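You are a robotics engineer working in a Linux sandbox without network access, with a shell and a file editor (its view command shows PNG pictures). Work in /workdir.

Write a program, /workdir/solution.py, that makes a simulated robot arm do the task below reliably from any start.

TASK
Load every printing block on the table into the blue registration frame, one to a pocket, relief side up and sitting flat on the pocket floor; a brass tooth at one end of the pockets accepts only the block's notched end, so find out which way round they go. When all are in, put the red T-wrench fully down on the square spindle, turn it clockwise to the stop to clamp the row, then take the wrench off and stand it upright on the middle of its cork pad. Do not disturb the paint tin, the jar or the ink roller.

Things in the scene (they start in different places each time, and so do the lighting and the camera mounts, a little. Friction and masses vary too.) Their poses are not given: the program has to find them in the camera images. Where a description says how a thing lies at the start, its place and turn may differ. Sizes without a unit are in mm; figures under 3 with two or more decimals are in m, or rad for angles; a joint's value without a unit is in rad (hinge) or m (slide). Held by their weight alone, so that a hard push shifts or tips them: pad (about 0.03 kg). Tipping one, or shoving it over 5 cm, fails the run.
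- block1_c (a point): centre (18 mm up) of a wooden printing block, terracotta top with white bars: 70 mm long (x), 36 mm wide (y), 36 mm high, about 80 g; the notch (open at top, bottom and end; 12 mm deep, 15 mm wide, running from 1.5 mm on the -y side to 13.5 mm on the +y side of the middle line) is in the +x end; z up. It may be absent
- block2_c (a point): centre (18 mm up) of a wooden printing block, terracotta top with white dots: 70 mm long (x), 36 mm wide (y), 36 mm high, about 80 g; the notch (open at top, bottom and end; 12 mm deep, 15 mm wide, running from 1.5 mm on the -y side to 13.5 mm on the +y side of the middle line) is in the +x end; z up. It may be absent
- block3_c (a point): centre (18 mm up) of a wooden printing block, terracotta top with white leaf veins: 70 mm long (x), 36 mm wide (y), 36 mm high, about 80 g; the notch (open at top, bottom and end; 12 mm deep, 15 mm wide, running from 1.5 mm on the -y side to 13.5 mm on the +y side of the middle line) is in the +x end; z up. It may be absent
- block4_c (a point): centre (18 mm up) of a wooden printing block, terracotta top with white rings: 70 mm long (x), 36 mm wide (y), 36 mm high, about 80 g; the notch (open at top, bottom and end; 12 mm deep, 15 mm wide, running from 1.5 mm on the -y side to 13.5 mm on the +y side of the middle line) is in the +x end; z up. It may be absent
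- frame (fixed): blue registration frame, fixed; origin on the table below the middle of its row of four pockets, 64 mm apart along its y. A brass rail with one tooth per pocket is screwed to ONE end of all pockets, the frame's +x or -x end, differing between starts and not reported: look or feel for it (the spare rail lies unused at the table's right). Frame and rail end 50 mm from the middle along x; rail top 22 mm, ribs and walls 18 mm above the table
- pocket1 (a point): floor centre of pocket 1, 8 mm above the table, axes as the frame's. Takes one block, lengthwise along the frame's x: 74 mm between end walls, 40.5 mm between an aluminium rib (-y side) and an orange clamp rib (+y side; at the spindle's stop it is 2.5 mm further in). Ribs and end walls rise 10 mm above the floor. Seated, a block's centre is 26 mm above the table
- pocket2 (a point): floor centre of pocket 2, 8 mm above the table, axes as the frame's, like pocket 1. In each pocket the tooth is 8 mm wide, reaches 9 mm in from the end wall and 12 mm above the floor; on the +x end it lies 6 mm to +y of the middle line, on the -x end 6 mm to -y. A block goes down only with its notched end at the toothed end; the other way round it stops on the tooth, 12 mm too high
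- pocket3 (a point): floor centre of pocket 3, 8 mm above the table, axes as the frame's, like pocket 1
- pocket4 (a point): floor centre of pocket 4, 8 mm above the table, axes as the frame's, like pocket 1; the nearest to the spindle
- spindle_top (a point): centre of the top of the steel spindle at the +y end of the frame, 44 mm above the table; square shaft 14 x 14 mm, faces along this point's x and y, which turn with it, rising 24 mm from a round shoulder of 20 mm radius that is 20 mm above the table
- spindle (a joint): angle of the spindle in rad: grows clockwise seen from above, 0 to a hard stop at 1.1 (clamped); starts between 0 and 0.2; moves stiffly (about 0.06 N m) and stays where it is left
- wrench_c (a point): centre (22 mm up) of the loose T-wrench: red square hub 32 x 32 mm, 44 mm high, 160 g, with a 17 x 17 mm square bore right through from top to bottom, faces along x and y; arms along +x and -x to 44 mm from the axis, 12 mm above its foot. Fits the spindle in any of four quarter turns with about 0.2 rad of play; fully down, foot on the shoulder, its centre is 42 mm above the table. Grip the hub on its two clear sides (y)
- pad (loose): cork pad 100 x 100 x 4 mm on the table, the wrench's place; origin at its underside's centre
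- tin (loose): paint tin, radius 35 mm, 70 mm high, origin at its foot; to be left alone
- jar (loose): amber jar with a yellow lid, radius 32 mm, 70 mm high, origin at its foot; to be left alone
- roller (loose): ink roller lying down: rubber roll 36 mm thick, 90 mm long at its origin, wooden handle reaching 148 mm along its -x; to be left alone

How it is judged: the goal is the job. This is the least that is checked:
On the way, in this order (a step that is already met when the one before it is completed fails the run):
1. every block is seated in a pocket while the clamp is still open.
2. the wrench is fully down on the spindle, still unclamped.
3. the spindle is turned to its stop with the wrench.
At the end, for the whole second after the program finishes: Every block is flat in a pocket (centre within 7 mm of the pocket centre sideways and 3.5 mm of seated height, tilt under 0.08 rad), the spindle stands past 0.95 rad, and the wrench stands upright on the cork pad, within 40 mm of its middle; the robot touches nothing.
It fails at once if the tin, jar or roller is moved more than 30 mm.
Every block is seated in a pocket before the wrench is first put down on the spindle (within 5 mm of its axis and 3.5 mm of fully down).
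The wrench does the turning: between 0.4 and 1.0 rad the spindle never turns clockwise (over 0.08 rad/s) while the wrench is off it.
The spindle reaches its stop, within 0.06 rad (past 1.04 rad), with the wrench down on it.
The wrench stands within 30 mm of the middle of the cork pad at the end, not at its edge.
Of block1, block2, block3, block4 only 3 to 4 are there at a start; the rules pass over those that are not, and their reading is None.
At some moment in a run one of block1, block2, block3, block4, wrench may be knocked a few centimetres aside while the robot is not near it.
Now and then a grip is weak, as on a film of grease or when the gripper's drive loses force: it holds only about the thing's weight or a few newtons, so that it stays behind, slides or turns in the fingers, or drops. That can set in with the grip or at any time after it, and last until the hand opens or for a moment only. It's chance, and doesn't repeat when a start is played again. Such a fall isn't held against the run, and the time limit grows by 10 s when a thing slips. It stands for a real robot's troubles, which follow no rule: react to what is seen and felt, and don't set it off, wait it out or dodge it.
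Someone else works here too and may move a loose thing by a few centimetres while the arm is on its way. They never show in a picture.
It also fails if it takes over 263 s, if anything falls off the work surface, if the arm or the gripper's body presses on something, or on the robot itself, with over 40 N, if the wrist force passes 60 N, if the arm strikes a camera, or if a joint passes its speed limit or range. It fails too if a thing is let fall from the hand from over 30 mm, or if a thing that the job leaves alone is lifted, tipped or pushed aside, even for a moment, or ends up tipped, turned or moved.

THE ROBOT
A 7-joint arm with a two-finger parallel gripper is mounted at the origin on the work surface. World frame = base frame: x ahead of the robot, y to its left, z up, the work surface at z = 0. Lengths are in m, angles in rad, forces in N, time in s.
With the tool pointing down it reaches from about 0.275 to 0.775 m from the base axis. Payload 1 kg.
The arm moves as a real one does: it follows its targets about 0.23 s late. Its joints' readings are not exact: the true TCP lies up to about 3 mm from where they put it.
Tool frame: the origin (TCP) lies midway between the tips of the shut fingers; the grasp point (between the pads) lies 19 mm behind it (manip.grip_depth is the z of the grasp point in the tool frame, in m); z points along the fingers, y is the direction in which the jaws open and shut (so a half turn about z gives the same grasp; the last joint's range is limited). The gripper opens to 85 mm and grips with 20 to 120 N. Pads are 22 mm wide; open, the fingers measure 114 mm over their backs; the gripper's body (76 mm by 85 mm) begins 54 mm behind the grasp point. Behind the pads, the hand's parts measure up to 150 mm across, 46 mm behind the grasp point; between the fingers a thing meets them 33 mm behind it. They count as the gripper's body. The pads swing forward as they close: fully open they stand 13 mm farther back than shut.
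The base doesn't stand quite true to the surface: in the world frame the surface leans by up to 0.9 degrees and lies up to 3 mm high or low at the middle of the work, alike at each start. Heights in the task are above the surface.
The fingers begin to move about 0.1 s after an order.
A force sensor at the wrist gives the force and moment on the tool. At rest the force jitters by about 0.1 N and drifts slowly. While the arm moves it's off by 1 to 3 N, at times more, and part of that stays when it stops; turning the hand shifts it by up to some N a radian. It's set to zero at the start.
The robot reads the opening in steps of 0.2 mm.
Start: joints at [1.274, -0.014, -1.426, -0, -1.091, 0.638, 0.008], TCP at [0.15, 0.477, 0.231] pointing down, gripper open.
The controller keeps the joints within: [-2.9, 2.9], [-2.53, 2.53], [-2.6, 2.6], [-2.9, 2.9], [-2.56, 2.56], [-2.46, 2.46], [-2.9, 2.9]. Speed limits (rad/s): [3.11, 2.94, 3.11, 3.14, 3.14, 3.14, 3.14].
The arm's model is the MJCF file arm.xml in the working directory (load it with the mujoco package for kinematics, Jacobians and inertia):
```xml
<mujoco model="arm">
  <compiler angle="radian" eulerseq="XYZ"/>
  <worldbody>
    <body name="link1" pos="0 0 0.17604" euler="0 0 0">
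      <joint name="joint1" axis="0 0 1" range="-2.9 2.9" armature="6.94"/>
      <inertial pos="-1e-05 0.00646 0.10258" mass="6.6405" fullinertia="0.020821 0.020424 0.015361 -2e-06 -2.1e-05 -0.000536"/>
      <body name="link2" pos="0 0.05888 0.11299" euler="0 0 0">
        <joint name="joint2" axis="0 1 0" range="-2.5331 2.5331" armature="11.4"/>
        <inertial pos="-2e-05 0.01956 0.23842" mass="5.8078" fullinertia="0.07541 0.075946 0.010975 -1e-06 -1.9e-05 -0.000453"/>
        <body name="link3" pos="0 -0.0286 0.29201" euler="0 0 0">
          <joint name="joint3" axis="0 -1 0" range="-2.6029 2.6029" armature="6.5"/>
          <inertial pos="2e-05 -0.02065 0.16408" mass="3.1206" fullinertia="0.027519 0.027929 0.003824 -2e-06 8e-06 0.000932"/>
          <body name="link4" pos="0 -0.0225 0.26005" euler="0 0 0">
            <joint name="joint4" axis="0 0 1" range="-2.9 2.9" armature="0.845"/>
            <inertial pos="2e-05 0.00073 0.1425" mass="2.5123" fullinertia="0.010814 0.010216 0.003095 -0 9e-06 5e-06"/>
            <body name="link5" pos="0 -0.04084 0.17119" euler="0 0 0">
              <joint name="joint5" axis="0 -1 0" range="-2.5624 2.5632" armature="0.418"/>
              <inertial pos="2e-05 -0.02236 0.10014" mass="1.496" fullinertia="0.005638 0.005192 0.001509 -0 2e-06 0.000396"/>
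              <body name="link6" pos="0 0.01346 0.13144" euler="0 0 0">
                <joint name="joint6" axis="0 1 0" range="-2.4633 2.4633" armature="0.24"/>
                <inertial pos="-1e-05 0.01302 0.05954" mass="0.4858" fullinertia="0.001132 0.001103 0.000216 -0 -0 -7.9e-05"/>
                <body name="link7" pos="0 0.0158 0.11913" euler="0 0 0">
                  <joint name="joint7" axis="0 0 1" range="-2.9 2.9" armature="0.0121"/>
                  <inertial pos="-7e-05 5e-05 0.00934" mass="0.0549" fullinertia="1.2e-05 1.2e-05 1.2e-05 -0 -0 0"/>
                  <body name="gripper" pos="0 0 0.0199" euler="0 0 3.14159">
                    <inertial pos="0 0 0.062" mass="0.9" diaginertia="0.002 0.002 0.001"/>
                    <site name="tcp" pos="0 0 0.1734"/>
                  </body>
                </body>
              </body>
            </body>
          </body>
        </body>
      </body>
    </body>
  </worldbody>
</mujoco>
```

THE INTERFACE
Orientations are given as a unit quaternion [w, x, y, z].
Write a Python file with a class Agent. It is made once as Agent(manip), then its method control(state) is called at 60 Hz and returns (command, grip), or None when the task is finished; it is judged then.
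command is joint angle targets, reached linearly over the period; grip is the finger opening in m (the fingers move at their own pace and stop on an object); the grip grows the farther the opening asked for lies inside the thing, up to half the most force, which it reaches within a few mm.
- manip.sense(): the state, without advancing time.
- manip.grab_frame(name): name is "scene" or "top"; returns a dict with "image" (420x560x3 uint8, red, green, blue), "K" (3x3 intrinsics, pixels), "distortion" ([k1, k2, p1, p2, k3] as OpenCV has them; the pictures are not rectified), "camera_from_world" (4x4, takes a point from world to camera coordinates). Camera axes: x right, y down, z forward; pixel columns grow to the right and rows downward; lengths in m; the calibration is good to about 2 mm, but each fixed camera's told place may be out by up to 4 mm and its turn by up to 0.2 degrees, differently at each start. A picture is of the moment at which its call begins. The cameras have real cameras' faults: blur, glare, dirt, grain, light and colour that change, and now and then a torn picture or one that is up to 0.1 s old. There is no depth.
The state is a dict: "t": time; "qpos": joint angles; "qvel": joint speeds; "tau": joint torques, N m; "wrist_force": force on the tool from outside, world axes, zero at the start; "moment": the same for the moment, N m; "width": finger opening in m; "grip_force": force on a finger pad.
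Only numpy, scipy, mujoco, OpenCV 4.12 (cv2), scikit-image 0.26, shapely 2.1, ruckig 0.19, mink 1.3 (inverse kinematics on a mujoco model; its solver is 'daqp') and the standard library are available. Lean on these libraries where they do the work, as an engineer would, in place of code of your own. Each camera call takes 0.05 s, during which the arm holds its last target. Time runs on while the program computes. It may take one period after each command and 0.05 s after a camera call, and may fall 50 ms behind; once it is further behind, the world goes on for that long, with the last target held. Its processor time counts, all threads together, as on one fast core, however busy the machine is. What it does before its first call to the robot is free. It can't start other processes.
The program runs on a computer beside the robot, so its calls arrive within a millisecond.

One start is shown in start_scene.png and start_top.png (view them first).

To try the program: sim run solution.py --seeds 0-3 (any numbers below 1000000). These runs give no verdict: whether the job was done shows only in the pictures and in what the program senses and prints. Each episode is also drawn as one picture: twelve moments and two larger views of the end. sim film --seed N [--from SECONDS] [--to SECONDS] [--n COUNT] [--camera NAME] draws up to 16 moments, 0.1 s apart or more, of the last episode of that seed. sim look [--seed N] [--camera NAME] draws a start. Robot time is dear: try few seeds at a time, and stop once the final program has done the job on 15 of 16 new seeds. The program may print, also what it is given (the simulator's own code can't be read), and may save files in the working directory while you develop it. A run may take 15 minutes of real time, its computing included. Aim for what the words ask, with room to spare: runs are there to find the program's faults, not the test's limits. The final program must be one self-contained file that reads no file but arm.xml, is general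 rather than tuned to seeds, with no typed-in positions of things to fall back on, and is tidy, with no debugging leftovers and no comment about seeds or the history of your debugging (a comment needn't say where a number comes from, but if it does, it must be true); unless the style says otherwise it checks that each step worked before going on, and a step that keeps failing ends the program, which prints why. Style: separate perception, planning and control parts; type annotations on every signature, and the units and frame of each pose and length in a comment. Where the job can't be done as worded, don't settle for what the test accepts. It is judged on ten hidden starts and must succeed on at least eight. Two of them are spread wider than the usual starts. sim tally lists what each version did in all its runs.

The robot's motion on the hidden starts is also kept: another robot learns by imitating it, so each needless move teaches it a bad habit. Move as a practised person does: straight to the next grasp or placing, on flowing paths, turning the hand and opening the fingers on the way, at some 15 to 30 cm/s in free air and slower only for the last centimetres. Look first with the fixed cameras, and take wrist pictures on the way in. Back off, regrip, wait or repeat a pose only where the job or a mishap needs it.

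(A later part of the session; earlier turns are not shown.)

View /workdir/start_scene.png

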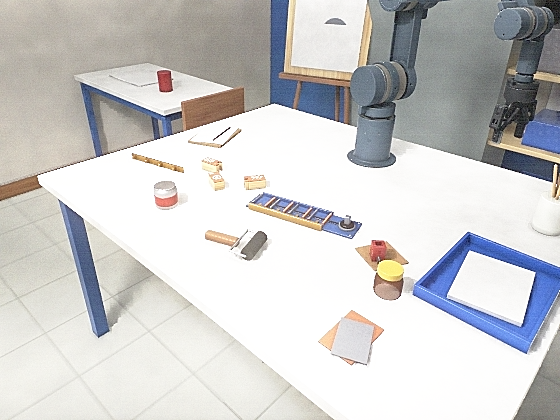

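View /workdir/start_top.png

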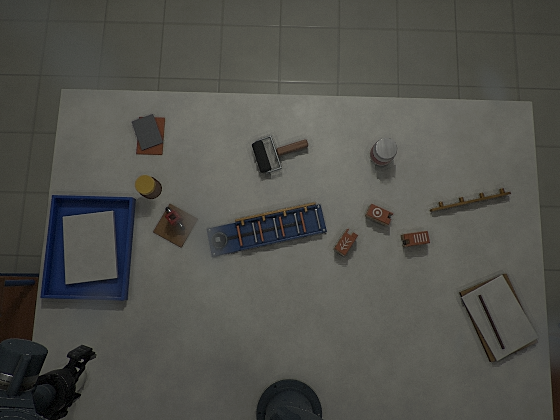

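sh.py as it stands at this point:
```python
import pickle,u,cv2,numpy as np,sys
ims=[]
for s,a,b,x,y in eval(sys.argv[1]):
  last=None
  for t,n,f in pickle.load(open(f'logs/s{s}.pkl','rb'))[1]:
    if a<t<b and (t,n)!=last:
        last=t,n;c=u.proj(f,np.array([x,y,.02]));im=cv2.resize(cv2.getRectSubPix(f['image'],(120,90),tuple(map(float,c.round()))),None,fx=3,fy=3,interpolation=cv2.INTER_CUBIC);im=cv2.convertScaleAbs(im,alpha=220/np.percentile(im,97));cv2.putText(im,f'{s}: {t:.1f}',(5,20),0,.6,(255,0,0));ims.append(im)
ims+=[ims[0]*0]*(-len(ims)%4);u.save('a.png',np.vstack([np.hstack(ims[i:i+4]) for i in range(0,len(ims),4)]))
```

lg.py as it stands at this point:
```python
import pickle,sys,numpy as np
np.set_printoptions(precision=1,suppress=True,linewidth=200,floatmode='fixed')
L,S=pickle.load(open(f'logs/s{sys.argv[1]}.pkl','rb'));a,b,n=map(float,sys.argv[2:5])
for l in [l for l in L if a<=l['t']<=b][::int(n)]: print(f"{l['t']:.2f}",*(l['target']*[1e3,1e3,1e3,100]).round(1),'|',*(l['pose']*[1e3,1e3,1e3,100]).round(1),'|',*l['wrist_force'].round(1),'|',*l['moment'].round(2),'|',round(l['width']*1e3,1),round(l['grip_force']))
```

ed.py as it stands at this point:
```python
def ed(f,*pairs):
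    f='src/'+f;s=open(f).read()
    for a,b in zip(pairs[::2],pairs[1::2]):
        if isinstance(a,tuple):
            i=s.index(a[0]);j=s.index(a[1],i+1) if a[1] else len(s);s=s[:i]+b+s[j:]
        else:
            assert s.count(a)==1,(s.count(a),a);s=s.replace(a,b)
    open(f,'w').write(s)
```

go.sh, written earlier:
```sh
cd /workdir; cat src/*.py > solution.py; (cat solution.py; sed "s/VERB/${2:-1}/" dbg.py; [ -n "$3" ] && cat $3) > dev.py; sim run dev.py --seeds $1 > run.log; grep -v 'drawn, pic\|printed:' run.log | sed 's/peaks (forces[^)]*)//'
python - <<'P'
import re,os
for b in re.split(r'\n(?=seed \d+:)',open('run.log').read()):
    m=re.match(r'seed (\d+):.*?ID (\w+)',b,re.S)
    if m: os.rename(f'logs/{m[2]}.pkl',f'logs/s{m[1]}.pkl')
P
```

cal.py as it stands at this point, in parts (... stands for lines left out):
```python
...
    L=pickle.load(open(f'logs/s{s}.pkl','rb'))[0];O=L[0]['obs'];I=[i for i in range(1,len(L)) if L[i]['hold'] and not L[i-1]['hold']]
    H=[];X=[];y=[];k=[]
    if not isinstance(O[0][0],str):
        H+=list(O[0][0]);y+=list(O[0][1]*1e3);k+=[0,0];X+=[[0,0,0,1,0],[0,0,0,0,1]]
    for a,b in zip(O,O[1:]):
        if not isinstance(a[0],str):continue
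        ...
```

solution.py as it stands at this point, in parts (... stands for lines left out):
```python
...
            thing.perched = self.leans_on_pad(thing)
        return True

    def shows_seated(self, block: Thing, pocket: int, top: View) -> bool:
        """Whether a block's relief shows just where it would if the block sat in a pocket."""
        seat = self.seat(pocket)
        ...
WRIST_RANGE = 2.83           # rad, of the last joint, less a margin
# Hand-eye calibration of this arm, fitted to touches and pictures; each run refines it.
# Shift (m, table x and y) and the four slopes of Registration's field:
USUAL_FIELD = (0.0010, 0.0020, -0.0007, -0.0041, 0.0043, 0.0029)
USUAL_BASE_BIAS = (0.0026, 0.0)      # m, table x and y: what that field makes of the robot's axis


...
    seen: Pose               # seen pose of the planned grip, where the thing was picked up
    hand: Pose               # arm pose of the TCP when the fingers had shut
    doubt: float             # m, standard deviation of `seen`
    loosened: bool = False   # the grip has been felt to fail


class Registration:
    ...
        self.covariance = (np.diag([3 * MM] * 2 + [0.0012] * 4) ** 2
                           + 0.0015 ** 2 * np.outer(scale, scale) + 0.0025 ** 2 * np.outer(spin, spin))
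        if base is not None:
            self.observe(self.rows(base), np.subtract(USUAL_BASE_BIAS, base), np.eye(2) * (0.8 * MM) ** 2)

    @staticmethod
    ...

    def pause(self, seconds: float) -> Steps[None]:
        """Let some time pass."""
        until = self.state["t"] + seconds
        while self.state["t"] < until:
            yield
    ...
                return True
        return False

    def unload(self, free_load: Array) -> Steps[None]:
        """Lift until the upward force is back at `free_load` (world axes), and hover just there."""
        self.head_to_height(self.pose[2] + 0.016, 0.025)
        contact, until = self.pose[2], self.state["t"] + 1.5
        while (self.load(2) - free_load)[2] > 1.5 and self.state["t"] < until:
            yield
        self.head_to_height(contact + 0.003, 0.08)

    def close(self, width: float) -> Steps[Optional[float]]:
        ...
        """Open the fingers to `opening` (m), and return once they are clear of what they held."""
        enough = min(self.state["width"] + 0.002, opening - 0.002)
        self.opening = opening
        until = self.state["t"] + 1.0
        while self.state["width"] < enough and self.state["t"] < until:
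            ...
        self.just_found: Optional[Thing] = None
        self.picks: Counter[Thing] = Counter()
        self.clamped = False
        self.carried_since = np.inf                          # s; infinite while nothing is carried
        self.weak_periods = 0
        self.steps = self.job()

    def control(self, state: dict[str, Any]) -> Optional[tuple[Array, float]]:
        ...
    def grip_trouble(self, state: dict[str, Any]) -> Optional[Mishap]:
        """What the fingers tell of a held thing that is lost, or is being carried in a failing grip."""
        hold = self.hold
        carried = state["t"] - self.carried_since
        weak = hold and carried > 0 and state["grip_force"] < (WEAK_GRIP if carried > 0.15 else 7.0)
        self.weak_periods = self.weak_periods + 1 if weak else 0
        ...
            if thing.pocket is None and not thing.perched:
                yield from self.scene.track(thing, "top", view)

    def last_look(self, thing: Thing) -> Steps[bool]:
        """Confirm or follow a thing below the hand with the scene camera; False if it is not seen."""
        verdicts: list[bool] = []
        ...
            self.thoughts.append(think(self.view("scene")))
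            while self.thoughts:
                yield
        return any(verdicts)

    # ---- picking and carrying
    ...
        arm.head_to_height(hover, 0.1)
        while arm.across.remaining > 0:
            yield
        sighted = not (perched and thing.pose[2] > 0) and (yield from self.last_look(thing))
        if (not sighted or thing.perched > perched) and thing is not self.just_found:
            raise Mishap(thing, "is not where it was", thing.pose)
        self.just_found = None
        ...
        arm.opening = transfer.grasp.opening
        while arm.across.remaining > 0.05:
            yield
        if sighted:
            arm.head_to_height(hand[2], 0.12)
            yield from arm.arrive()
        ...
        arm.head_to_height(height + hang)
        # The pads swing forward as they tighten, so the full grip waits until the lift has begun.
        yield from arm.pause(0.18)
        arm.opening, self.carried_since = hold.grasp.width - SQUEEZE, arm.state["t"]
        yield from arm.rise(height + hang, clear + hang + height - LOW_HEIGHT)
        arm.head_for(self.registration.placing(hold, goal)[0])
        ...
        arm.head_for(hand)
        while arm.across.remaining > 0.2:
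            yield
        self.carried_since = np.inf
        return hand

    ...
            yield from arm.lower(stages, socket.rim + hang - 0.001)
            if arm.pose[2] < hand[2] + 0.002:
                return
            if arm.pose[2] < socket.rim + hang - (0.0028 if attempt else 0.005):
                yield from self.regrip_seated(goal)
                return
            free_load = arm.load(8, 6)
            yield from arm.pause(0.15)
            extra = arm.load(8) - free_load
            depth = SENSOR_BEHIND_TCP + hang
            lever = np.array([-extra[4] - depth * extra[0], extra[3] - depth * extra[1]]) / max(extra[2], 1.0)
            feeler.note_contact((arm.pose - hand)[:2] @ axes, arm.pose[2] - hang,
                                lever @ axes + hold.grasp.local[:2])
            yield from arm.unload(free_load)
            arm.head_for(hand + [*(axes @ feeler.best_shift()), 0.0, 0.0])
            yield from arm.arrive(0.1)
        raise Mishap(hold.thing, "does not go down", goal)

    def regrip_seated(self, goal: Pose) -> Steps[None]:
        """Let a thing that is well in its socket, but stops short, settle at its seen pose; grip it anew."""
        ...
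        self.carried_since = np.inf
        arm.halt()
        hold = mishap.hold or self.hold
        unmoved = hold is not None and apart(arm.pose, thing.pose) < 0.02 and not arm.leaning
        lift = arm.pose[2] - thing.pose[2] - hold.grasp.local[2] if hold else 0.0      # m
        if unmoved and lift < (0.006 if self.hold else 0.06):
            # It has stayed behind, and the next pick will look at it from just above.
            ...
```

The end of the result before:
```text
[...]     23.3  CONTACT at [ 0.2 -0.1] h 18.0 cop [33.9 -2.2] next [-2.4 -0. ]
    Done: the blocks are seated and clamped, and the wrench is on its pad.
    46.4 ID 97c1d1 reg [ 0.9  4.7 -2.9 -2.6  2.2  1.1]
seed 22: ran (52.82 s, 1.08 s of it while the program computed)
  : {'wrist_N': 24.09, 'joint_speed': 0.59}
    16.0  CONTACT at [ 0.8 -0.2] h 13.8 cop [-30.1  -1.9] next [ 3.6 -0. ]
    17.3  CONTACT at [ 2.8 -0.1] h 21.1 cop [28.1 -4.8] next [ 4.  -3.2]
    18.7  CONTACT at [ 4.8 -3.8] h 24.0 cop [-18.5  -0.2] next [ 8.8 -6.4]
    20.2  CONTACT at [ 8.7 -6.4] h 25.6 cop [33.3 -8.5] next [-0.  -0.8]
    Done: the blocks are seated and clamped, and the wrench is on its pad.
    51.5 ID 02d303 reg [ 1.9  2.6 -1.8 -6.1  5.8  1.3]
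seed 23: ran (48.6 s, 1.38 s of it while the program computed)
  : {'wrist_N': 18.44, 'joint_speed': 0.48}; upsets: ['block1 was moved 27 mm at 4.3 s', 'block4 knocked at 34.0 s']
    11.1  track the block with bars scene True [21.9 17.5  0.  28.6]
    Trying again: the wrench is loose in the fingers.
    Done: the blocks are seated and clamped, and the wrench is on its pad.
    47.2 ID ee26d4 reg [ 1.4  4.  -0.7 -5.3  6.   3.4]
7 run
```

```bash
cd /workdir; python sh.py "[(18,25,25.2,.44,-.43),(18,24,25,.44,-.43),(18,31,36,.44,-.43),(12,35,41,.6,.3),(22,11,13,.5,-.2)]"; python lg.py 22 11.8 19 10; python lg.py 12 29.5 38 14
```

View /workdir/a.png

```text
11.80 454.5 -412.4 18.0 32.4 | 454.3 -412.0 33.5 32.4 | 1.2 -0.3 -0.3 | 0.0 -0.0 -0.01 | 54.0 0
12.02 454.5 -412.4 18.0 32.4 | 454.0 -411.9 20.1 32.4 | -0.4 0.1 -0.2 | 0.0 0.01 0.01 | 54.0 0
12.18 454.5 -412.4 18.0 32.4 | 454.8 -412.6 19.2 32.4 | 0.0 0.4 0.1 | 0.0 0.01 0.01 | 45.4 0
12.35 454.5 -412.4 18.0 32.4 | 454.9 -412.7 18.9 32.4 | -2.8 2.6 9.2 | 0.37 0.37 0.01 | 35.5 16
12.52 454.5 -412.4 26.0 32.4 | 454.9 -412.8 19.0 32.4 | -1.3 0.7 10.2 | 0.13 0.24 0.0 | 35.5 23
12.68 454.5 -412.4 53.5 32.4 | 454.7 -412.6 19.3 32.4 | -0.5 0.0 -1.7 | -0.0 0.02 0.01 | 34.6 60
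12.85 456.0 -407.5 73.4 32.6 | 451.2 -409.2 34.7 32.4 | -1.5 0.1 -1.8 | 0.01 0.03 0.01 | 34.6 60
13.02 463.9 -382.5 74.9 33.6 | 455.5 -411.8 64.3 32.3 | -0.5 -1.4 0.1 | -0.08 0.03 0.0 | 34.6 60
13.18 477.3 -340.1 74.9 35.2 | 462.8 -394.7 76.3 32.8 | -0.1 -0.2 -0.3 | -0.05 0.03 0.01 | 34.6 60
13.35 491.4 -295.6 74.9 36.9 | 472.9 -356.4 75.4 34.5 | -1.4 0.5 -1.1 | -0.01 0.02 0.0 | 34.6 60
13.52 505.5 -251.1 74.9 38.6 | 486.7 -313.7 76.0 36.2 | -0.2 -0.8 -1.0 | 0.01 0.01 0.01 | 34.6 60
13.68 519.6 -206.6 74.9 40.3 | 500.9 -269.3 76.2 37.9 | 1.5 1.0 0.1 | -0.0 0.01 0.01 | 34.6 60
13.85 533.6 -162.1 74.9 42.1 | 514.9 -224.6 76.2 39.6 | -0.0 2.1 -1.1 | 0.01 0.01 0.01 | 34.6 60
14.02 547.7 -117.7 74.9 43.8 | 528.9 -179.8 76.2 41.3 | 0.1 -0.1 -0.8 | -0.0 0.01 0.01 | 34.6 60
14.18 560.5 -77.3 74.9 45.3 | 542.0 -134.7 76.2 43.0 | -0.6 -0.3 0.4 | 0.01 -0.0 0.01 | 34.6 60
14.35 567.0 -56.6 74.8 46.1 | 553.1 -92.4 76.8 44.8 | 0.0 1.0 -1.8 | 0.03 0.01 0.01 | 34.6 60
14.52 567.9 -54.0 63.5 46.2 | 562.3 -64.7 76.8 46.0 | 0.2 1.0 -0.8 | 0.07 0.0 0.0 | 34.6 60
14.68 567.9 -54.0 46.5 46.2 | 566.1 -56.5 69.7 46.2 | -0.7 0.7 -0.8 | 0.03 0.04 -0.01 | 35.8 6
14.85 567.9 -54.0 43.0 46.2 | 569.4 -55.3 55.8 46.1 | 0.0 0.3 -1.0 | 0.01 -0.01 0.0 | 34.2 65
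15.02 567.9 -54.0 40.9 46.2 | 567.2 -54.5 45.5 46.1 | -0.1 0.8 -1.7 | 0.01 0.01 0.0 | 34.2 65
15.18 567.9 -54.0 38.7 46.2 | 568.2 -54.2 42.8 46.2 | 0.8 0.1 -0.6 | 0.01 -0.0 -0.0 | 34.2 65
15.35 567.9 -54.0 36.5 46.2 | 568.1 -54.1 40.2 46.2 | -0.4 0.4 -0.7 | 0.0 -0.0 0.0 | 34.2 65
15.52 567.9 -54.0 34.4 46.2 | 567.9 -54.0 37.6 46.2 | -0.3 0.4 -0.6 | -0.0 0.01 0.01 | 34.2 65
15.68 567.9 -54.0 31.4 46.2 | 567.9 -54.0 35.3 46.2 | -0.2 -0.6 -0.8 | 0.0 0.02 0.01 | 34.2 65
15.85 567.9 -54.0 32.7 46.2 | 568.4 -53.9 33.1 46.2 | 0.1 2.6 9.3 | 0.38 0.27 -0.05 | 34.2 66
16.02 567.9 -54.0 32.8 46.2 | 568.7 -53.7 32.7 46.2 | -0.6 2.1 14.3 | 0.19 0.54 -0.04 | 34.2 67
16.18 567.9 -54.0 36.7 46.2 | 568.6 -53.7 32.7 46.2 | -1.1 2.2 14.2 | 0.18 0.55 -0.03 | 34.2 67
16.35 567.9 -54.0 40.9 46.2 | 568.7 -53.8 32.7 46.2 | -0.9 2.2 14.1 | 0.19 0.55 -0.04 | 34.2 67
16.52 567.9 -54.0 45.0 46.2 | 568.2 -53.9 33.3 46.3 | 1.4 -0.3 5.8 | -0.26 -0.17 0.04 | 34.2 66
16.68 569.2 -53.3 47.1 46.2 | 565.1 -53.7 36.0 46.3 | 0.2 0.6 -1.1 | 0.02 -0.06 0.0 | 34.2 65
16.85 571.1 -52.4 37.6 46.2 | 568.1 -53.8 43.4 46.2 | 0.2 0.1 -0.4 | -0.01 -0.01 0.01 | 34.2 65
17.02 571.1 -52.4 35.7 46.2 | 570.3 -52.9 44.2 46.2 | -0.6 -0.3 -0.3 | 0.0 0.02 0.01 | 34.2 65
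17.18 571.1 -52.4 40.1 46.2 | 570.2 -52.8 39.9 46.2 | -8.8 -4.4 23.9 | -0.63 0.92 -0.06 | 34.2 68
17.35 571.1 -52.4 40.9 46.2 | 570.7 -52.9 40.3 46.2 | -7.5 -0.4 17.2 | 0.12 0.96 0.06 | 34.2 67
17.52 571.1 -52.4 45.0 46.2 | 571.1 -52.9 40.6 46.2 | -5.4 0.3 12.1 | 0.2 0.71 0.07 | 34.2 67
17.68 571.1 -52.4 49.2 46.2 | 571.7 -52.9 41.2 46.2 | 0.2 0.4 0.6 | 0.13 -0.04 0.02 | 34.2 66
17.85 572.6 -54.7 48.1 46.2 | 570.2 -52.8 44.1 46.2 | -0.6 0.1 -0.9 | 0.01 0.02 0.0 | 34.2 65
18.02 572.9 -55.0 43.1 46.2 | 572.5 -53.0 48.2 46.3 | -0.3 0.3 -0.8 | 0.0 -0.0 0.01 | 34.2 65
18.18 572.9 -55.0 43.0 46.2 | 572.8 -53.2 48.2 46.5 | -0.8 0.2 -0.7 | 0.01 0.02 0.01 | 34.2 65
18.35 572.9 -55.0 41.0 46.2 | 572.9 -54.4 45.9 46.4 | -0.0 0.3 -0.9 | 0.01 0.01 0.0 | 34.2 65
18.52 572.9 -55.0 42.9 46.2 | 573.7 -55.2 43.5 46.3 | -0.8 1.2 5.1 | 0.25 0.21 0.01 | 34.2 66
18.68 572.9 -55.0 43.0 46.2 | 573.9 -55.2 43.0 46.3 | -0.9 4.1 9.8 | 0.65 0.39 0.17 | 34.2 67
18.85 572.9 -55.0 46.5 46.2 | 573.9 -55.2 43.0 46.3 | -1.1 4.2 9.4 | 0.65 0.39 0.16 | 34.2 67
29.51 592.7 319.7 61.8 155.9 | 591.2 319.4 66.2 155.8 | -0.7 -0.1 -1.3 | -0.0 0.0 0.0 | 31.0 59
29.74 592.7 319.7 62.1 155.9 | 591.9 319.1 62.7 155.9 | -1.6 -0.6 5.5 | -0.17 0.21 -0.0 | 31.0 60
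29.98 593.0 320.3 63.2 155.9 | 592.6 319.4 61.5 155.9 | 0.1 -0.6 -1.3 | -0.1 -0.03 0.0 | 31.0 59
30.21 593.1 320.5 64.6 155.9 | 593.9 320.4 63.2 155.9 | 0.4 0.6 -1.1 | 0.02 -0.08 -0.0 | 31.0 59
30.44 593.1 320.5 61.9 155.9 | 594.8 321.1 64.6 155.9 | -0.3 -0.3 -1.4 | -0.01 -0.0 0.01 | 31.0 59
30.68 593.1 320.5 58.7 155.9 | 594.2 320.7 63.0 155.9 | -0.5 0.1 -1.2 | -0.01 -0.0 0.01 | 31.0 59
30.91 593.1 320.5 62.6 155.9 | 594.1 320.7 62.7 155.9 | 0.0 0.4 8.0 | 0.0 -0.1 0.0 | 31.0 60
31.14 593.1 320.5 68.3 155.9 | 594.1 320.7 62.7 155.9 | 1.0 0.9 7.7 | 0.1 -0.31 0.01 | 31.0 60
31.38 593.6 319.7 72.8 155.9 | 591.5 319.2 63.3 155.8 | -0.4 -0.2 -1.2 | -0.0 0.0 0.01 | 31.0 60
31.61 594.3 318.5 65.7 155.9 | 592.9 320.0 69.1 155.8 | -0.6 -0.2 -0.6 | 0.0 -0.01 0.0 | 31.0 60
31.84 594.3 318.5 64.7 155.9 | 593.7 319.5 69.1 155.9 | -0.3 -0.0 -1.4 | -0.0 -0.01 0.01 | 31.0 60
32.08 594.3 318.5 61.6 155.9 | 595.3 319.4 68.1 155.8 | -0.2 0.0 -0.9 | -0.0 0.01 -0.0 | 31.0 60
32.31 594.3 318.5 58.3 155.9 | 594.9 319.0 64.2 155.8 | -0.3 -0.0 -1.0 | 0.0 0.0 0.01 | 31.0 60
32.54 594.3 318.5 53.2 155.9 | 594.3 318.7 58.5 155.8 | -0.0 0.3 -1.4 | -0.0 0.01 -0.0 | 31.0 60
32.77 594.3 318.5 48.0 155.9 | 594.2 318.6 53.3 155.8 | -0.8 0.1 -1.2 | 0.01 -0.01 0.0 | 31.0 60
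33.01 594.3 318.5 42.9 155.9 | 594.2 318.6 48.1 155.8 | -0.4 0.1 -1.2 | 0.01 0.01 0.01 | 31.0 60
33.24 594.3 318.5 38.0 155.9 | 594.2 318.6 43.0 155.8 | -0.5 0.1 -1.2 | 0.01 -0.0 0.01 | 31.0 60
33.48 594.3 318.5 38.3 155.8 | 594.1 318.6 38.9 155.8 | -1.9 -0.6 7.4 | -0.15 0.3 0.0 | 31.0 60
33.71 594.3 318.5 39.9 145.5 | 594.2 318.6 38.9 155.3 | -0.5 -0.0 7.5 | -0.06 0.03 0.03 | 31.0 61
33.94 594.3 318.5 39.9 124.6 | 594.2 318.6 38.9 144.3 | -0.5 -1.7 8.2 | -0.2 0.02 0.05 | 31.0 61
34.17 594.2 318.5 39.9 103.6 | 594.0 318.5 38.9 125.1 | -6.5 -3.0 11.6 | -0.52 1.29 0.09 | 31.0 61
34.41 593.7 318.5 39.9 82.6 | 593.9 318.5 38.8 104.4 | -10.1 -0.3 13.6 | -0.07 1.87 0.09 | 31.0 61
34.64 593.5 318.5 39.9 61.6 | 594.3 318.6 38.7 83.4 | 0.0 0.2 0.6 | -0.0 0.01 0.0 | 38.9 0
34.88 593.5 318.5 54.9 49.7 | 594.4 318.7 38.7 63.0 | -0.1 -0.1 0.2 | -0.01 -0.0 0.01 | 50.0 0
35.11 593.3 318.7 91.5 61.6 | 590.1 316.2 47.3 53.1 | -0.7 -1.1 -1.8 | -0.01 0.01 0.01 | 50.0 0
35.34 593.1 318.9 96.0 97.2 | 594.9 318.5 86.3 64.9 | -0.9 -1.3 -0.0 | -0.03 0.05 0.01 | 50.0 0
35.58 593.0 319.1 96.0 135.7 | 596.9 319.8 96.7 97.2 | -0.4 0.9 -0.3 | -0.01 0.01 0.0 | 50.0 0
35.81 592.8 319.3 96.0 154.9 | 594.1 318.3 95.4 132.3 | 0.2 -0.6 -0.3 | -0.01 0.01 -0.0 | 50.0 0
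36.09 592.7 319.4 85.9 155.9 | 592.8 317.6 95.3 152.4 | -0.3 -0.4 -0.2 | -0.0 0.01 0.01 | 50.0 0
36.33 592.7 319.4 76.0 155.9 | 594.4 318.6 88.1 155.2 | 0.3 0.7 -0.6 | -0.01 -0.01 -0.01 | 50.0 0
36.56 592.5 319.1 76.0 155.2 | 592.3 318.8 76.6 155.7 | -0.2 -0.1 -0.3 | 0.01 0.02 0.01 | 50.0 0
36.79 592.1 318.5 73.9 153.8 | 592.7 319.3 76.7 155.0 | -0.2 0.1 0.2 | -0.01 0.0 -0.01 | 50.0 0
37.02 592.1 318.5 48.7 153.8 | 592.7 319.4 71.9 154.1 | -0.7 0.6 1.2 | -0.01 0.01 -0.01 | 50.0 0
37.26 592.1 318.5 38.0 153.8 | 593.5 319.9 51.4 153.9 | 0.2 -0.1 0.2 | 0.02 0.01 0.01 | 50.0 0
37.54 592.1 318.5 38.0 153.8 | 592.0 319.2 38.9 153.9 | 3.0 1.1 3.8 | 0.2 -0.7 0.01 | 45.4 2
37.77 592.1 318.5 38.2 153.8 | 590.4 318.2 37.3 153.9 | -0.9 -0.1 0.7 | -0.01 0.04 0.01 | 50.9 0
```

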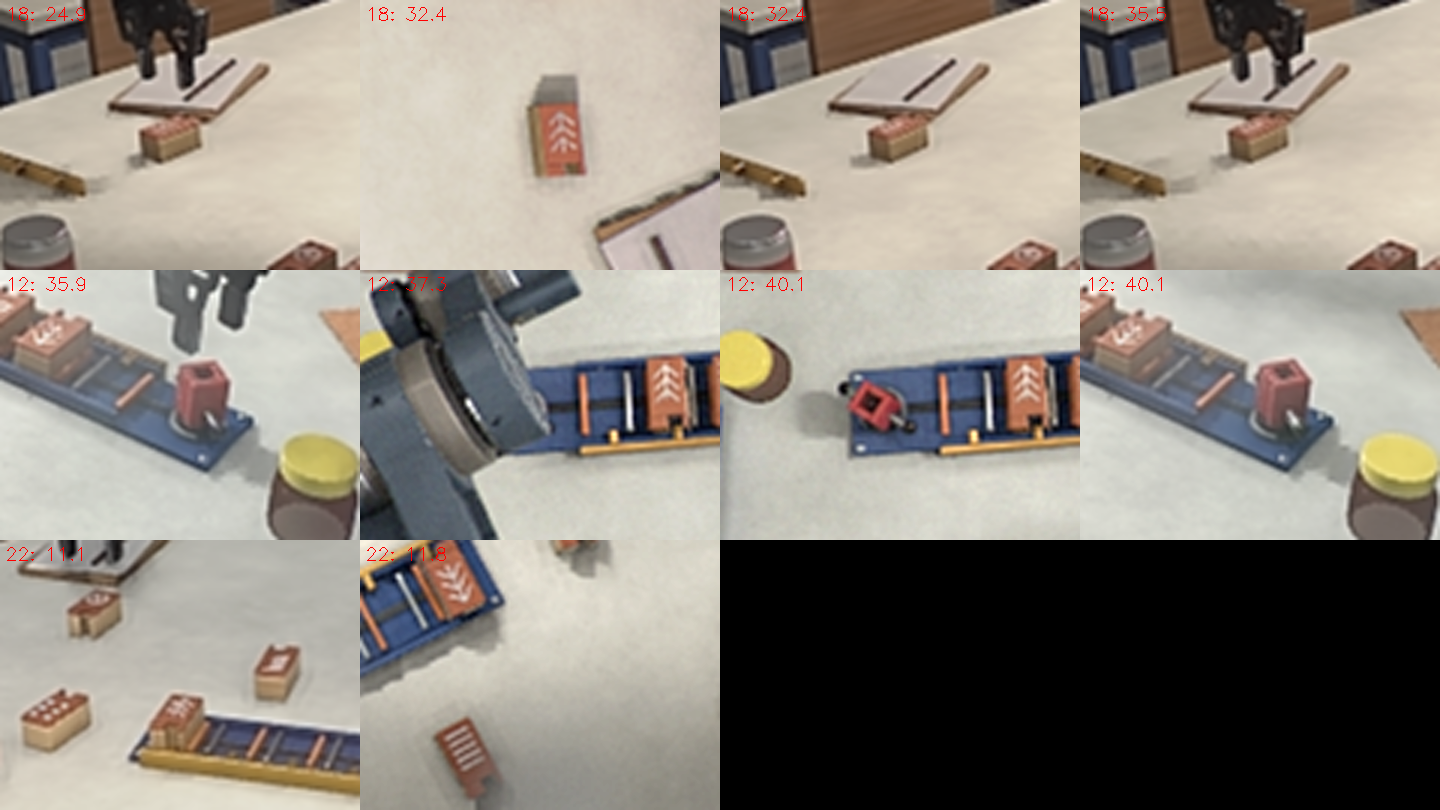

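```bash
cd /workdir; export OMP_NUM_THREADS=1; cp logs/s18.pkl logs/k18.pkl; cat > t11.py <<'E'
from solution import *
import pickle
np.set_printoptions(precision=1,suppress=True)
L,S=pickle.load(open(f'logs/k18.pkl','rb'));sc=Scene(S[0][2],S[3][2]);t=[b for b in sc.blocks if b.relief=='leaf'][0];print(t.pose*1e3,t.scene_shift*1e3,t.usual_score)
for T,n,f in S[6:]:
    if 8<T<9.5 and n=='top': finish(sc.track(t,n,sc.view(n,f)))
    if 24.5<T<25:
        v=sc.view(n,f)
        for r in(0,2,5,10): m=finish(sc.fit(t,v,(t.placed[0],t.pose+t.scene_shift),r));print(r,(m.pose-t.pose)*1e3,m.score)
        for y in np.arange(-5,3)*.21: m=finish(search(v,t.placed[0],t.pose,.1,[t.pose[3]+y]));k=finish(sc.fit(t,v,(t.placed[0],m.pose)));print((m.pose-t.pose)*1e3,round(m.score,2),(k.pose-t.pose)*1e3,round(k.score,2))
        p=t.pose.copy();print(finish(sc.track(t,n,v)),(t.pose-p)*1e3)
E
python t11.py; sed -i 's/y+=list(O\[0\]\[1\]\*1e3)/y+=list(O[0][1]*1e3-[2.6*(s not in(6,7,8,10)),0])/' cal.py;  python cal.py "[0,3,4,5,6,7,8,10,11,12,13,14,16,17,18,19,20,22,23]" | sed -n 5,31p
```

```text
[ 465.6 -412.4    0.  3159. ] [-0.6  2.5  0.   0. ] {'top': 0.8459818959236145, 'scene': 0.7879601716995239}
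0 [-0.6  2.5  0.   0. ] 0.5282434225082397
2 [-1.5  2.8  0.  28.3] 0.5629159212112427
5 [-2.   2.3  0.  32.1] 0.5616885423660278
10 [-2.   2.3  0.  28.3] 0.5630841255187988
[   10.2    17.5     0.  -1050. ] 0.51 [   7.7   13.4    0.  -874.6] 0.63
[  10.2   17.5    0.  -840. ] 0.51 [   9.3   13.7    0.  -749.1] 0.6
[  12.6   14.6    0.  -630. ] 0.52 [   7.6   12.9    0.  -589. ] 0.57
[   3.9   10.2    0.  -420. ] 0.54 [   1.1    7.1    0.  -324.2] 0.59
[   3.9   10.2    0.  -210. ] 0.56 [ -0.8   4.4   0.  -31.9] 0.64
[-2.4  2.9  0.   0. ] 0.55 [-2.1  2.3  0.  28.3] 0.56
[  0.   0.   0. 210.] 0.49 [ -2.7   0.4   0.  119.6] 0.53
[  2.4  -2.9   0.  420. ] 0.4 [ -1.   -2.2   0.  290.3] 0.49
True [0. 0. 0. 0.]
[0, 1, 2, 3, 4, 5, 9, 10] sig [2.25 0.58 1.08 2.18 0.14 0.77 0.36] 
 mean [ 1.53  1.27 -1.17 -3.68  4.68  2.08 -2.77  0.39] 
 +- [0.53 0.53 0.62 0.6  0.77 0.4  0.33 0.33]
0 b-4.3 b-2.0 t-0.3 p-0.4 p0.1 t0.4 p-0.3 p-0.1 t0.1 p-0.4 p-0.3 t-0.1 p0.1 p-0.1
3 b-0.5 b2.4 t-0.5 p-0.2 p0.8 t0.6 p-0.6 p0.1 t0.4 t0.4 p-0.7 p-0.2
4 b2.2 b-0.8 t0.9 p0.0 p0.4 t0.3 t0.3 p2.0 p0.6 t2.9 p1.6 p-0.9 t0.0
5 b0.1 b-1.8 t-0.4 p0.2 p0.7 t-0.4 p-0.0 p0.3 t-0.5 p0.3 p0.2 t0.2
6 b0.9 b2.8 t0.1 p0.6 p-0.7 t-0.3 p0.7 p-0.4 t0.2 p-0.2 p-0.1 t-0.2 p0.4 p-0.4 t0.2
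7 b1.0 b2.7 t-0.7 p-0.7 p-0.1 t0.1 p-0.3 p0.3 t0.5 p0.1 p2.2 t-0.8 p-0.8 p-1.5 t0.6
8 b-1.1 b0.7 t-1.7 p0.3 p2.7 t0.9 p0.5 p0.2 t1.3 p0.1 p0.1 t-0.0 p0.0 p0.3 t-0.3
10 b-1.4 b-0.6 t-1.8 p0.8 p0.2 t0.1 p0.5 p-0.1 t-0.8 p0.3 p-0.0 t0.4 p-0.4 p0.1 t0.5
11 t-3.1 p0.2 p1.5 t1.0 p0.7 p0.2 t0.6 p0.8 p-0.6 t0.8
12 b-1.6 b-3.9 t-0.5 t1.0 p0.5 p0.0 p-2.3 p-0.6 t1.1 p0.3 p0.2 t-0.1
13 b-2.7 b-0.6 t-0.5 p-0.6 p-0.9 t0.6 p0.2 p-0.5 t-1.1 t1.3 p0.2 p-0.1 t0.1
14 b2.4 b-2.0 t-1.0 p0.2 p-0.5 t-0.8 p-0.3 p-0.1 t0.4 p-1.0 p-0.3 t0.2 p0.3 p-0.4 t0.9
16 b1.4 b2.4 t0.5 t1.7 t-0.3 p-2.0 p0.4 t0.0 t-0.6 p0.8 p0.1
17 b3.5 b-3.9 t-1.5 p0.8 p-0.1 t-0.1 p-0.2 p-0.1 t-0.7 p-0.4 p-0.0 t-0.6 p-0.1 p0.0 t0.5
18 b-1.6 b-1.4 t-0.1 t0.1 p0.5 p-1.2 p0.3 p-0.1 t0.3
19 b-3.9 b-2.7 t-0.3 p-0.8 p-1.5 t-2.8 t-0.0 p0.1 p-0.2 p1.8 p-0.1 t-0.5 t0.8
20 b0.7 b4.4 t0.6 p-0.1 p-0.6 t-1.3 p-0.4 p-0.1 t0.5 p-1.2 p-0.1 t0.5 t0.2
22 b1.0 b0.7 t-0.5 p-1.3 p-0.0 t0.5 t-0.1 p-0.8 p-0.1 t-0.8 p-0.1 p-0.1 t1.2
23 b-0.3 b1.4 t1.7 p0.1 p0.6 t-0.2 p-0.3 p0.3 t0.5 p-0.1 p0.1 t-1.2
82.623705985548
[0, 1, 2, 3, 4, 5, 6, 7, 8, 9, 10] sig [2.26 0.59 1.08 2.2  0.14 0.76 0.36] 
 mean [ 1.54  1.27 -1.19 -3.67  6.01  2.44 -0.35  0.04 -0.02 -2.79  0.93] 
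 +- [0.53 0.53 0.93 0.64 1.02 0.44 0.17 0.06 0.17 0.42 0.42]
80.4342613549372
```

```bash
cd /workdir; export OMP_NUM_THREADS=1; python - <<'E'
from ed import ed
ed('e_plan.py','(0.0010, 0.0020, -0.0007, -0.0041, 0.0043, 0.0029)','(0.0015, 0.0013, -0.0012, -0.0037, 0.0047, 0.0021)','(0.0026, 0.0)      #','(0.0028, -0.0004)  #','(0.8 * MM) ** 2','(0.6 * MM) ** 2')
ed('d_scene.py',('    def track','    def shows_seated'),'''    def track(self, thing: Thing, camera: str, view: View) -> Steps[float]:
        """Confirm a thing's pose, or follow it if it was shoved.

        Returns how clearly it shows, as a share of its usual score; 0 if it can't be made out."""
        shape, oblique = thing.placed[0], camera == "scene"
        shift = thing.scene_shift * oblique
        expected, usual = thing.pose + shift, max(thing.usual_score[camera], 0.6)
        least_move, doubt = (8 * MM, 1.5 * MM) if oblique else (2 * MM, 0.4 * MM)

        def unmoved(pose: Pose) -> bool:
            """Whether a fitted pose is the expected one, but for the camera's noise."""
            return apart(pose, expected) < least_move and abs(pose[3] - expected[3]) < 0.2

        match = yield from self.fit(thing, view, (shape, expected), 2)
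        if not (apart(match.pose, expected) < 2 * MM and match.score > 0.88 * usual):
            match = yield from self.fit(thing, view, (shape, match.pose))
            rest = view.without([other for other in self.others(thing, expected) if other[0] is not PAD])
            yaws = expected[3] + (np.arange(-1, 2) if oblique else np.arange(-6, 7)) * 0.2
            for ground in ("cork", "table") if thing is self.wrench else ("table",):
                rough = yield from search(rest, shape, expected, 0.12, yaws, ground)
                other = yield from self.fit(thing, view, (shape, rough.pose))
                turned = abs(other.pose[3] - expected[3])
                if other.score > max(0.75 * usual, match.score + 0.02 + 0.15 * turned):
                    match = other
        if match.score < (0.4 if unmoved(match.pose) else max(0.75 * usual, FAIR_SCORE)):
            return 0.0
        if not unmoved(match.pose) or (doubt < thing.doubt and match.score > 0.6):
            z = self.standing_height(thing, match.pose - shift)
            match.pose[:3] = *view.locate(view.project(match.pose[None, :3]), z)[0, :2], z
            thing.pose, thing.doubt = match.pose - shift, doubt
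            thing.perched = self.leans_on_pad(thing)
        return match.score / usual

''')
ed('f_ctl.py','''free_load: Array) -> Steps[None]:
        """Lift until the upward force is back at `free_load` (world axes), and hover just there."""''','''free_load: Array, hover: float) -> Steps[None]:
        """Lift until the force is back at `free_load` (world axes), then make for `hover` (m, table z)."""''','contact, until = self.pose[2], self.state','until = self.state','contact + 0.003, 0.08','hover, 0.05')
ed('g_job.py',('    def last_look','        def think'),'''    def last_look(self, thing: Thing) -> Steps[float]:
        """Confirm or follow a thing below the hand with the scene camera; returns how clearly it shows."""
        verdicts: list[float] = []

''','return any(verdicts)','return max(verdicts)',
'sighted = not (perched and thing.pose[2] > 0) and (yield from self.last_look(thing))','clarity = 0.0 if perched and thing.pose[2] > 0 else (yield from self.last_look(thing))','(not sighted or','(not clarity or','if sighted:','if clarity > 0.82:',
('        carried = state','    def job('),'''        if hold is None:
            return None
        if abs(state["width"] - hold.grasp.width) > 0.005:
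            self.hold = None
            return Mishap(hold.thing, "slipped out of the fingers", self.arm.pose, hold)
        squeezed = state["t"] - hold.squeezed_at
        if squeezed > 0 and state["grip_force"] < (WEAK_GRIP if squeezed > 0.2 else 7.0):
            hold.weak_periods += 1
            if hold.weak_periods == 2 and self.carrying:
                return Mishap(hold.thing, "is loose in the fingers", self.arm.pose, hold)
        return None

''',('        self.carried_since = np.inf   ','        self.steps ='),'        self.carrying = False\n',
'arm.opening, self.carried_since = hold.grasp.width - SQUEEZE, arm.state["t"]','arm.opening, hold.squeezed_at, self.carrying = hold.grasp.width - SQUEEZE, arm.state["t"], True',
'        self.carried_since = np.inf\n        return hand','        self.carrying = False\n        return hand','        self.carried_since = np.inf\n        arm.halt','        self.carrying = False\n        arm.halt',
('            if arm.pose[2] < socket.rim + hang - (','            depth ='),'''            free_load = arm.load(8, 6)
            yield from arm.pause(0.2)
            extra = arm.load(8) - free_load
            if (arm.load(3) - free_load)[2] < 2.0:
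                continue                             # it has slid off the edge by itself
            entered = socket.rim + hang - arm.pose[2]
            if entered > (0.001 if hold.weak_periods else 0.0028 if attempt else 0.004):
                yield from self.regrip_seated(goal)
                return
            if hold.weak_periods > 1:
                raise Mishap(hold.thing, "has shifted in the fingers", goal)
''','arm.unload(free_load)','arm.unload(free_load, max(arm.pose[2] + 0.003, socket.top + hang + 0.001))',
'''        unmoved = hold is not None and apart(arm.pose, thing.pose) < 0.02 and not arm.leaning
''','''        unmoved = (hold is not None and apart(arm.pose, thing.pose) < 0.02 and not arm.leaning
                   and abs(wrap(arm.pose[3] - thing.pose[3] - hold.grasp.local[3])) < 0.15)
''')
ed('e_plan.py','    loosened: bool = False   # the grip has been felt to fail\n','    squeezed_at: float = np.inf      # s, when the full grip was ordered\n    weak_periods: int = 0            # in which the grip has been felt to fail since then\n')
E
cat src/*.py > solution.py; python - <<'E'
from solution import *
rng=np.random.default_rng(0);bad=0;N=0
for k in range(3000):
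    p=Profile(rng.uniform(-.5,.5,4),[.8,.8,5,2.5]);tg=rng.uniform(-1,1,4)*[.5,.5,3,0]
    try:
        for j in range(8):
            m=rng.integers(4)
            if m==0: tg=tg+rng.normal(0,10.**rng.uniform(-12,-2),4)*[1,1,0,0]
            elif m==1: tg=np.add(p.input.current_position,.25*np.array(p.input.current_velocity))
            elif m==2: tg=rng.uniform(-1,1,4)*[.5,.5,3,0]
            v=rng.uniform(.2,.28);p.aim(tg,[v,v,1.7,.45]);N+=1
            for i in range(rng.integers(1,100)): p.advance()
    except Exception as e: bad+=1;E=e
print(bad,N,bad and str(E)[:150])
E
bash go.sh 18,22 0 | grep -v "MISHAP\|track the wrench scene True \[ *-\?[01]\."; bash go.sh 100-109 0 | grep -v "track the wrench scene True \[ *-\?[01]\."
```

```text
72 23811 
[ruckig] error in step 2 in dof: 2 for t sync: 0.000000 input: 
inp.synchronization = Synchronization.Phase
inp.current_position = [-0.14387422635159
seed 18: ran (49.23 s, 0.96 s of it while the program computed)
  : {'wrist_N': 21.39, 'joint_speed': 0.5}; upsets: ['block3 knocked at 7.5 s', 'block1 was moved 35 mm at 17.7 s']
    9.0  track the block with leaf top 0.9877944245100435 [-24.3 -39.5   0.    5.2]
    Trying again: the block with dots is loose in the fingers.
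    12.0  track the block with dots scene 0.9106319721781976 [-1.5  0.2  0.   4.4]
    18.7  track the block with bars scene 0.9983747292200404 [30.1 16.5  0.  12.4]
    47.9  track the wrench scene 1.0463152092373622 [  0.8  -0.6   0.  -33.6]
    Done: the blocks are seated and clamped, and the wrench is on its pad.
    47.9 ID dbb1a1 reg [ 0.3 -0.5  0.2 -4.5  4.3  3.8]
seed 22: ran (47.08 s, 1.05 s of it while the program computed)
  : {'wrist_N': 21.32, 'joint_speed': 0.59}
    36.5  CONTACT at [-0.1 -1.9] h 43.8 cop [-1.7  6.5] next [-0. -0.]
    45.7  track the wrench scene 0.9821956332717438 [  0.6  -0.5   0.  -41.8]
    Done: the blocks are seated and clamped, and the wrench is on its pad.
    45.7 ID 02d303 reg [ 2.2  2.5 -2.2 -4.6  6.   1.5]
2 run
seed 100: ran (51.37 s, 0.97 s of it while the program computed)
  : {'wrist_N': 22.86, 'joint_speed': 0.65}; upsets: ['wrench knocked at 7.6 s']
    Trying again: the block with rings is loose in the fingers.
    5.4  MISHAP the block with rings is loose in the fingers [ 487.1    3.7   22.8 -595.6]
    6.0  track the block with rings scene 1.0663691293127893 [ -0.2  -9.3   0.  -53.3]
    Trying again: the block with rings is loose in the fingers.
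    7.8  MISHAP the block with rings is loose in the fingers [ 486.9   -5.2   22.8 -649.1]
    8.4  track the block with rings scene 1.08952444544049 [  -2.2  -10.4    0.  -101.5]
    10.2  track the wrench top 0.9150049089426173 [34.7 13.5  0.  25.4]
    50.0  track the wrench scene 0.9161532619880101 [ 1.  -1.4  0.   0.3]
    Done: the blocks are seated and clamped, and the wrench is on its pad.
    50.0 ID 7f03f2 reg [ 2.5  6.4 -1.  -3.8  3.9  2.1]
seed 101: ran (38.82 s, 1.23 s of it while the program computed)
  : {'wrist_N': 22.34, 'joint_speed': 0.5}
    37.5  track the wrench scene 1.0256323601159794 [-0.4  0.1  0.  -3.8]
    Done: the blocks are seated and clamped, and the wrench is on its pad.
    37.5 ID 667b35 reg [ 0.1  0.6  0.5 -3.9  4.7  3.4]
seed 102: ran (44.53 s, 1.69 s of it while the program computed)
  : {'wrist_N': 31.61, 'joint_speed': 0.6}; upsets: ['block1 was moved 26 mm at 4.3 s', 'block3 knocked at 13.3 s']
    6.6  track the block with bars top 0.9782330143277654 [-24.    8.2   0.   -6. ]
    Trying again: the block with dots is loose in the fingers.
    7.3  MISHAP the block with dots is loose in the fingers [ 508.4 -292.1   54.3  105.7]
    10.7  track the block with dots scene 0.9850905358984275 [ 24.5  52.9   0.  -99.4]
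    43.1  track the wrench scene 0.9730809366855606 [ 0.8 -0.5  0.  44.3]
    Done: the blocks are seated and clamped, and the wrench is on its pad.
    43.1 ID 97417e reg [-2.2 -1.5 -2.1 -2.6  3.5  1.8]
seed 103: ran (48.33 s, 1.07 s of it while the program computed)
  : {'wrist_N': 20.74, 'joint_speed': 0.59}; upsets: ['block1 was moved 18 mm at 5.0 s', 'block4 knocked at 28.2 s']
    11.0  track the block with bars scene 1.0056504328438163 [  0.3 -15.2   0.  -98.7]
    15.9  CONTACT at [ 0.3 -0.2] h 17.7 cop [29.4  3.6] next [-2.8 -0. ]
    46.9  track the wrench scene 0.922883014958732 [-0.   0.3  0.  -8.2]
    Done: the blocks are seated and clamped, and the wrench is on its pad.
    47.0 ID 746b84 reg [ 0.9 -6.5  0.2 -4.1  4.9  3.6]
seed 104: ran (49.56 s, 1.21 s of it while the program computed)
  : {'wrist_N': 14.76, 'joint_speed': 0.53}; upsets: ['block1 knocked at 27.2 s']
    48.2  track the wrench scene 0.8828622276329452 [  2.8   0.6   0.  -32.3]
    Done: the blocks are seated and clamped, and the wrench is on its pad.
    48.2 ID 7562c4 reg [ 4.3  0.2  0.5 -1.8  3.   4.3]
seed 105: ran (65.71 s, 1.14 s of it while the program computed)
  : {'wrist_N': 32.27, 'joint_speed': 0.54}; upsets: ['block1 was moved 29 mm at 5.3 s', 'block3 knocked at 27.3 s']
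    6.1  track the block with bars top 0.9991746756592492 [22.1 18.6  0.  -3.6]
    Trying again: the block with bars is loose in the fingers.
    15.5  MISHAP the block with bars is loose in the fingers [ 589.8   21.8   77.4 -252.7]
    21.8  FOUND the block with bars True [ 468.9   45.9    0.  3014.5] 0 False None
    31.1  track the block with leaf scene 0.9508471454351682 [-44.   22.8   0.   14.4]
    36.4  CONTACT at [-0.8 -0.4] h 17.4 cop [-35.8   2.8] next [ 2.8 -0. ]
    53.8  CONTACT at [ 1.1 -1.4] h 43.9 cop [-7.1  4.5] next [-0.4 -0. ]
    64.3  track the wrench scene 1.0076386284903864 [ 2.8 -1.2  0.  46.5]
    Done: the blocks are seated and clamped, and the wrench is on its pad.
    64.3 ID ce49b4 reg [-4.4 -5.4 -0.1 -5.9  6.9  3.1]
seed 106: ran (46.68 s, 1.55 s of it while the program computed)
  : {'wrist_N': 28.99, 'joint_speed': 0.63}; upsets: ['block2 knocked at 42.2 s']
    25.0  FOUND the block with bars True [ 535.5 -195.5    0.  2790.3] 0 False None
    45.3  track the wrench scene 1.0322093996293749 [ 0.1 -0.3  0.  16.8]
    Done: the blocks are seated and clamped, and the wrench is on its pad.
    45.3 ID 069268 reg [ 1.3  3.6 -0.3 -3.4  5.   2.7]
seed 107: ran (48.43 s, 1.01 s of it while the program computed)
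  : {'wrist_N': 29.03, 'joint_speed': 0.61}
    47.0  track the wrench scene 1.0297920929019782 [  1.2   0.3   0.  -11. ]
    Done: the blocks are seated and clamped, and the wrench is on its pad.
    47.0 ID d463cc reg [-0.4  5.9  0.3 -3.1  4.6  4.6]
seed 108: ran (49.64 s, 1.16 s of it while the program computed)
  : {'wrist_N': 18.05, 'joint_speed': 0.61}; upsets: ['block1 was moved 27 mm at 4.2 s']
    Trying again: the block with dots is loose in the fingers.
    13.5  MISHAP the block with dots is loose in the fingers [  426.8   -74.5    18.7 -2459.4]
    14.1  track the block with dots scene 0.9428694480825055 [ -4.7   0.3   0.  -22.4]
    19.8  track the block with bars top 0.9867914400700017 [-15.2 -21.6   0.    6.1]
    48.3  track the wrench scene 0.8829443702015115 [ 0.4 -0.1  0.  49.4]
    Done: the blocks are seated and clamped, and the wrench is on its pad.
    48.3 ID f01f8a reg [ 1.2  3.3 -2.1 -5.   4.6  2. ]
seed 109: ran (43.23 s, 0.97 s of it while the program computed)
  : {'wrist_N': 30.08, 'joint_speed': 0.53}
    41.9  track the wrench scene 1.07055102412737 [  0.1  -0.5   0.  -19.4]
    Done: the blocks are seated and clamped, and the wrench is on its pad.
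    41.9 ID a05b8e reg [ 3.3  7.8 -1.3 -2.6  3.8  1.7]
10 run
```

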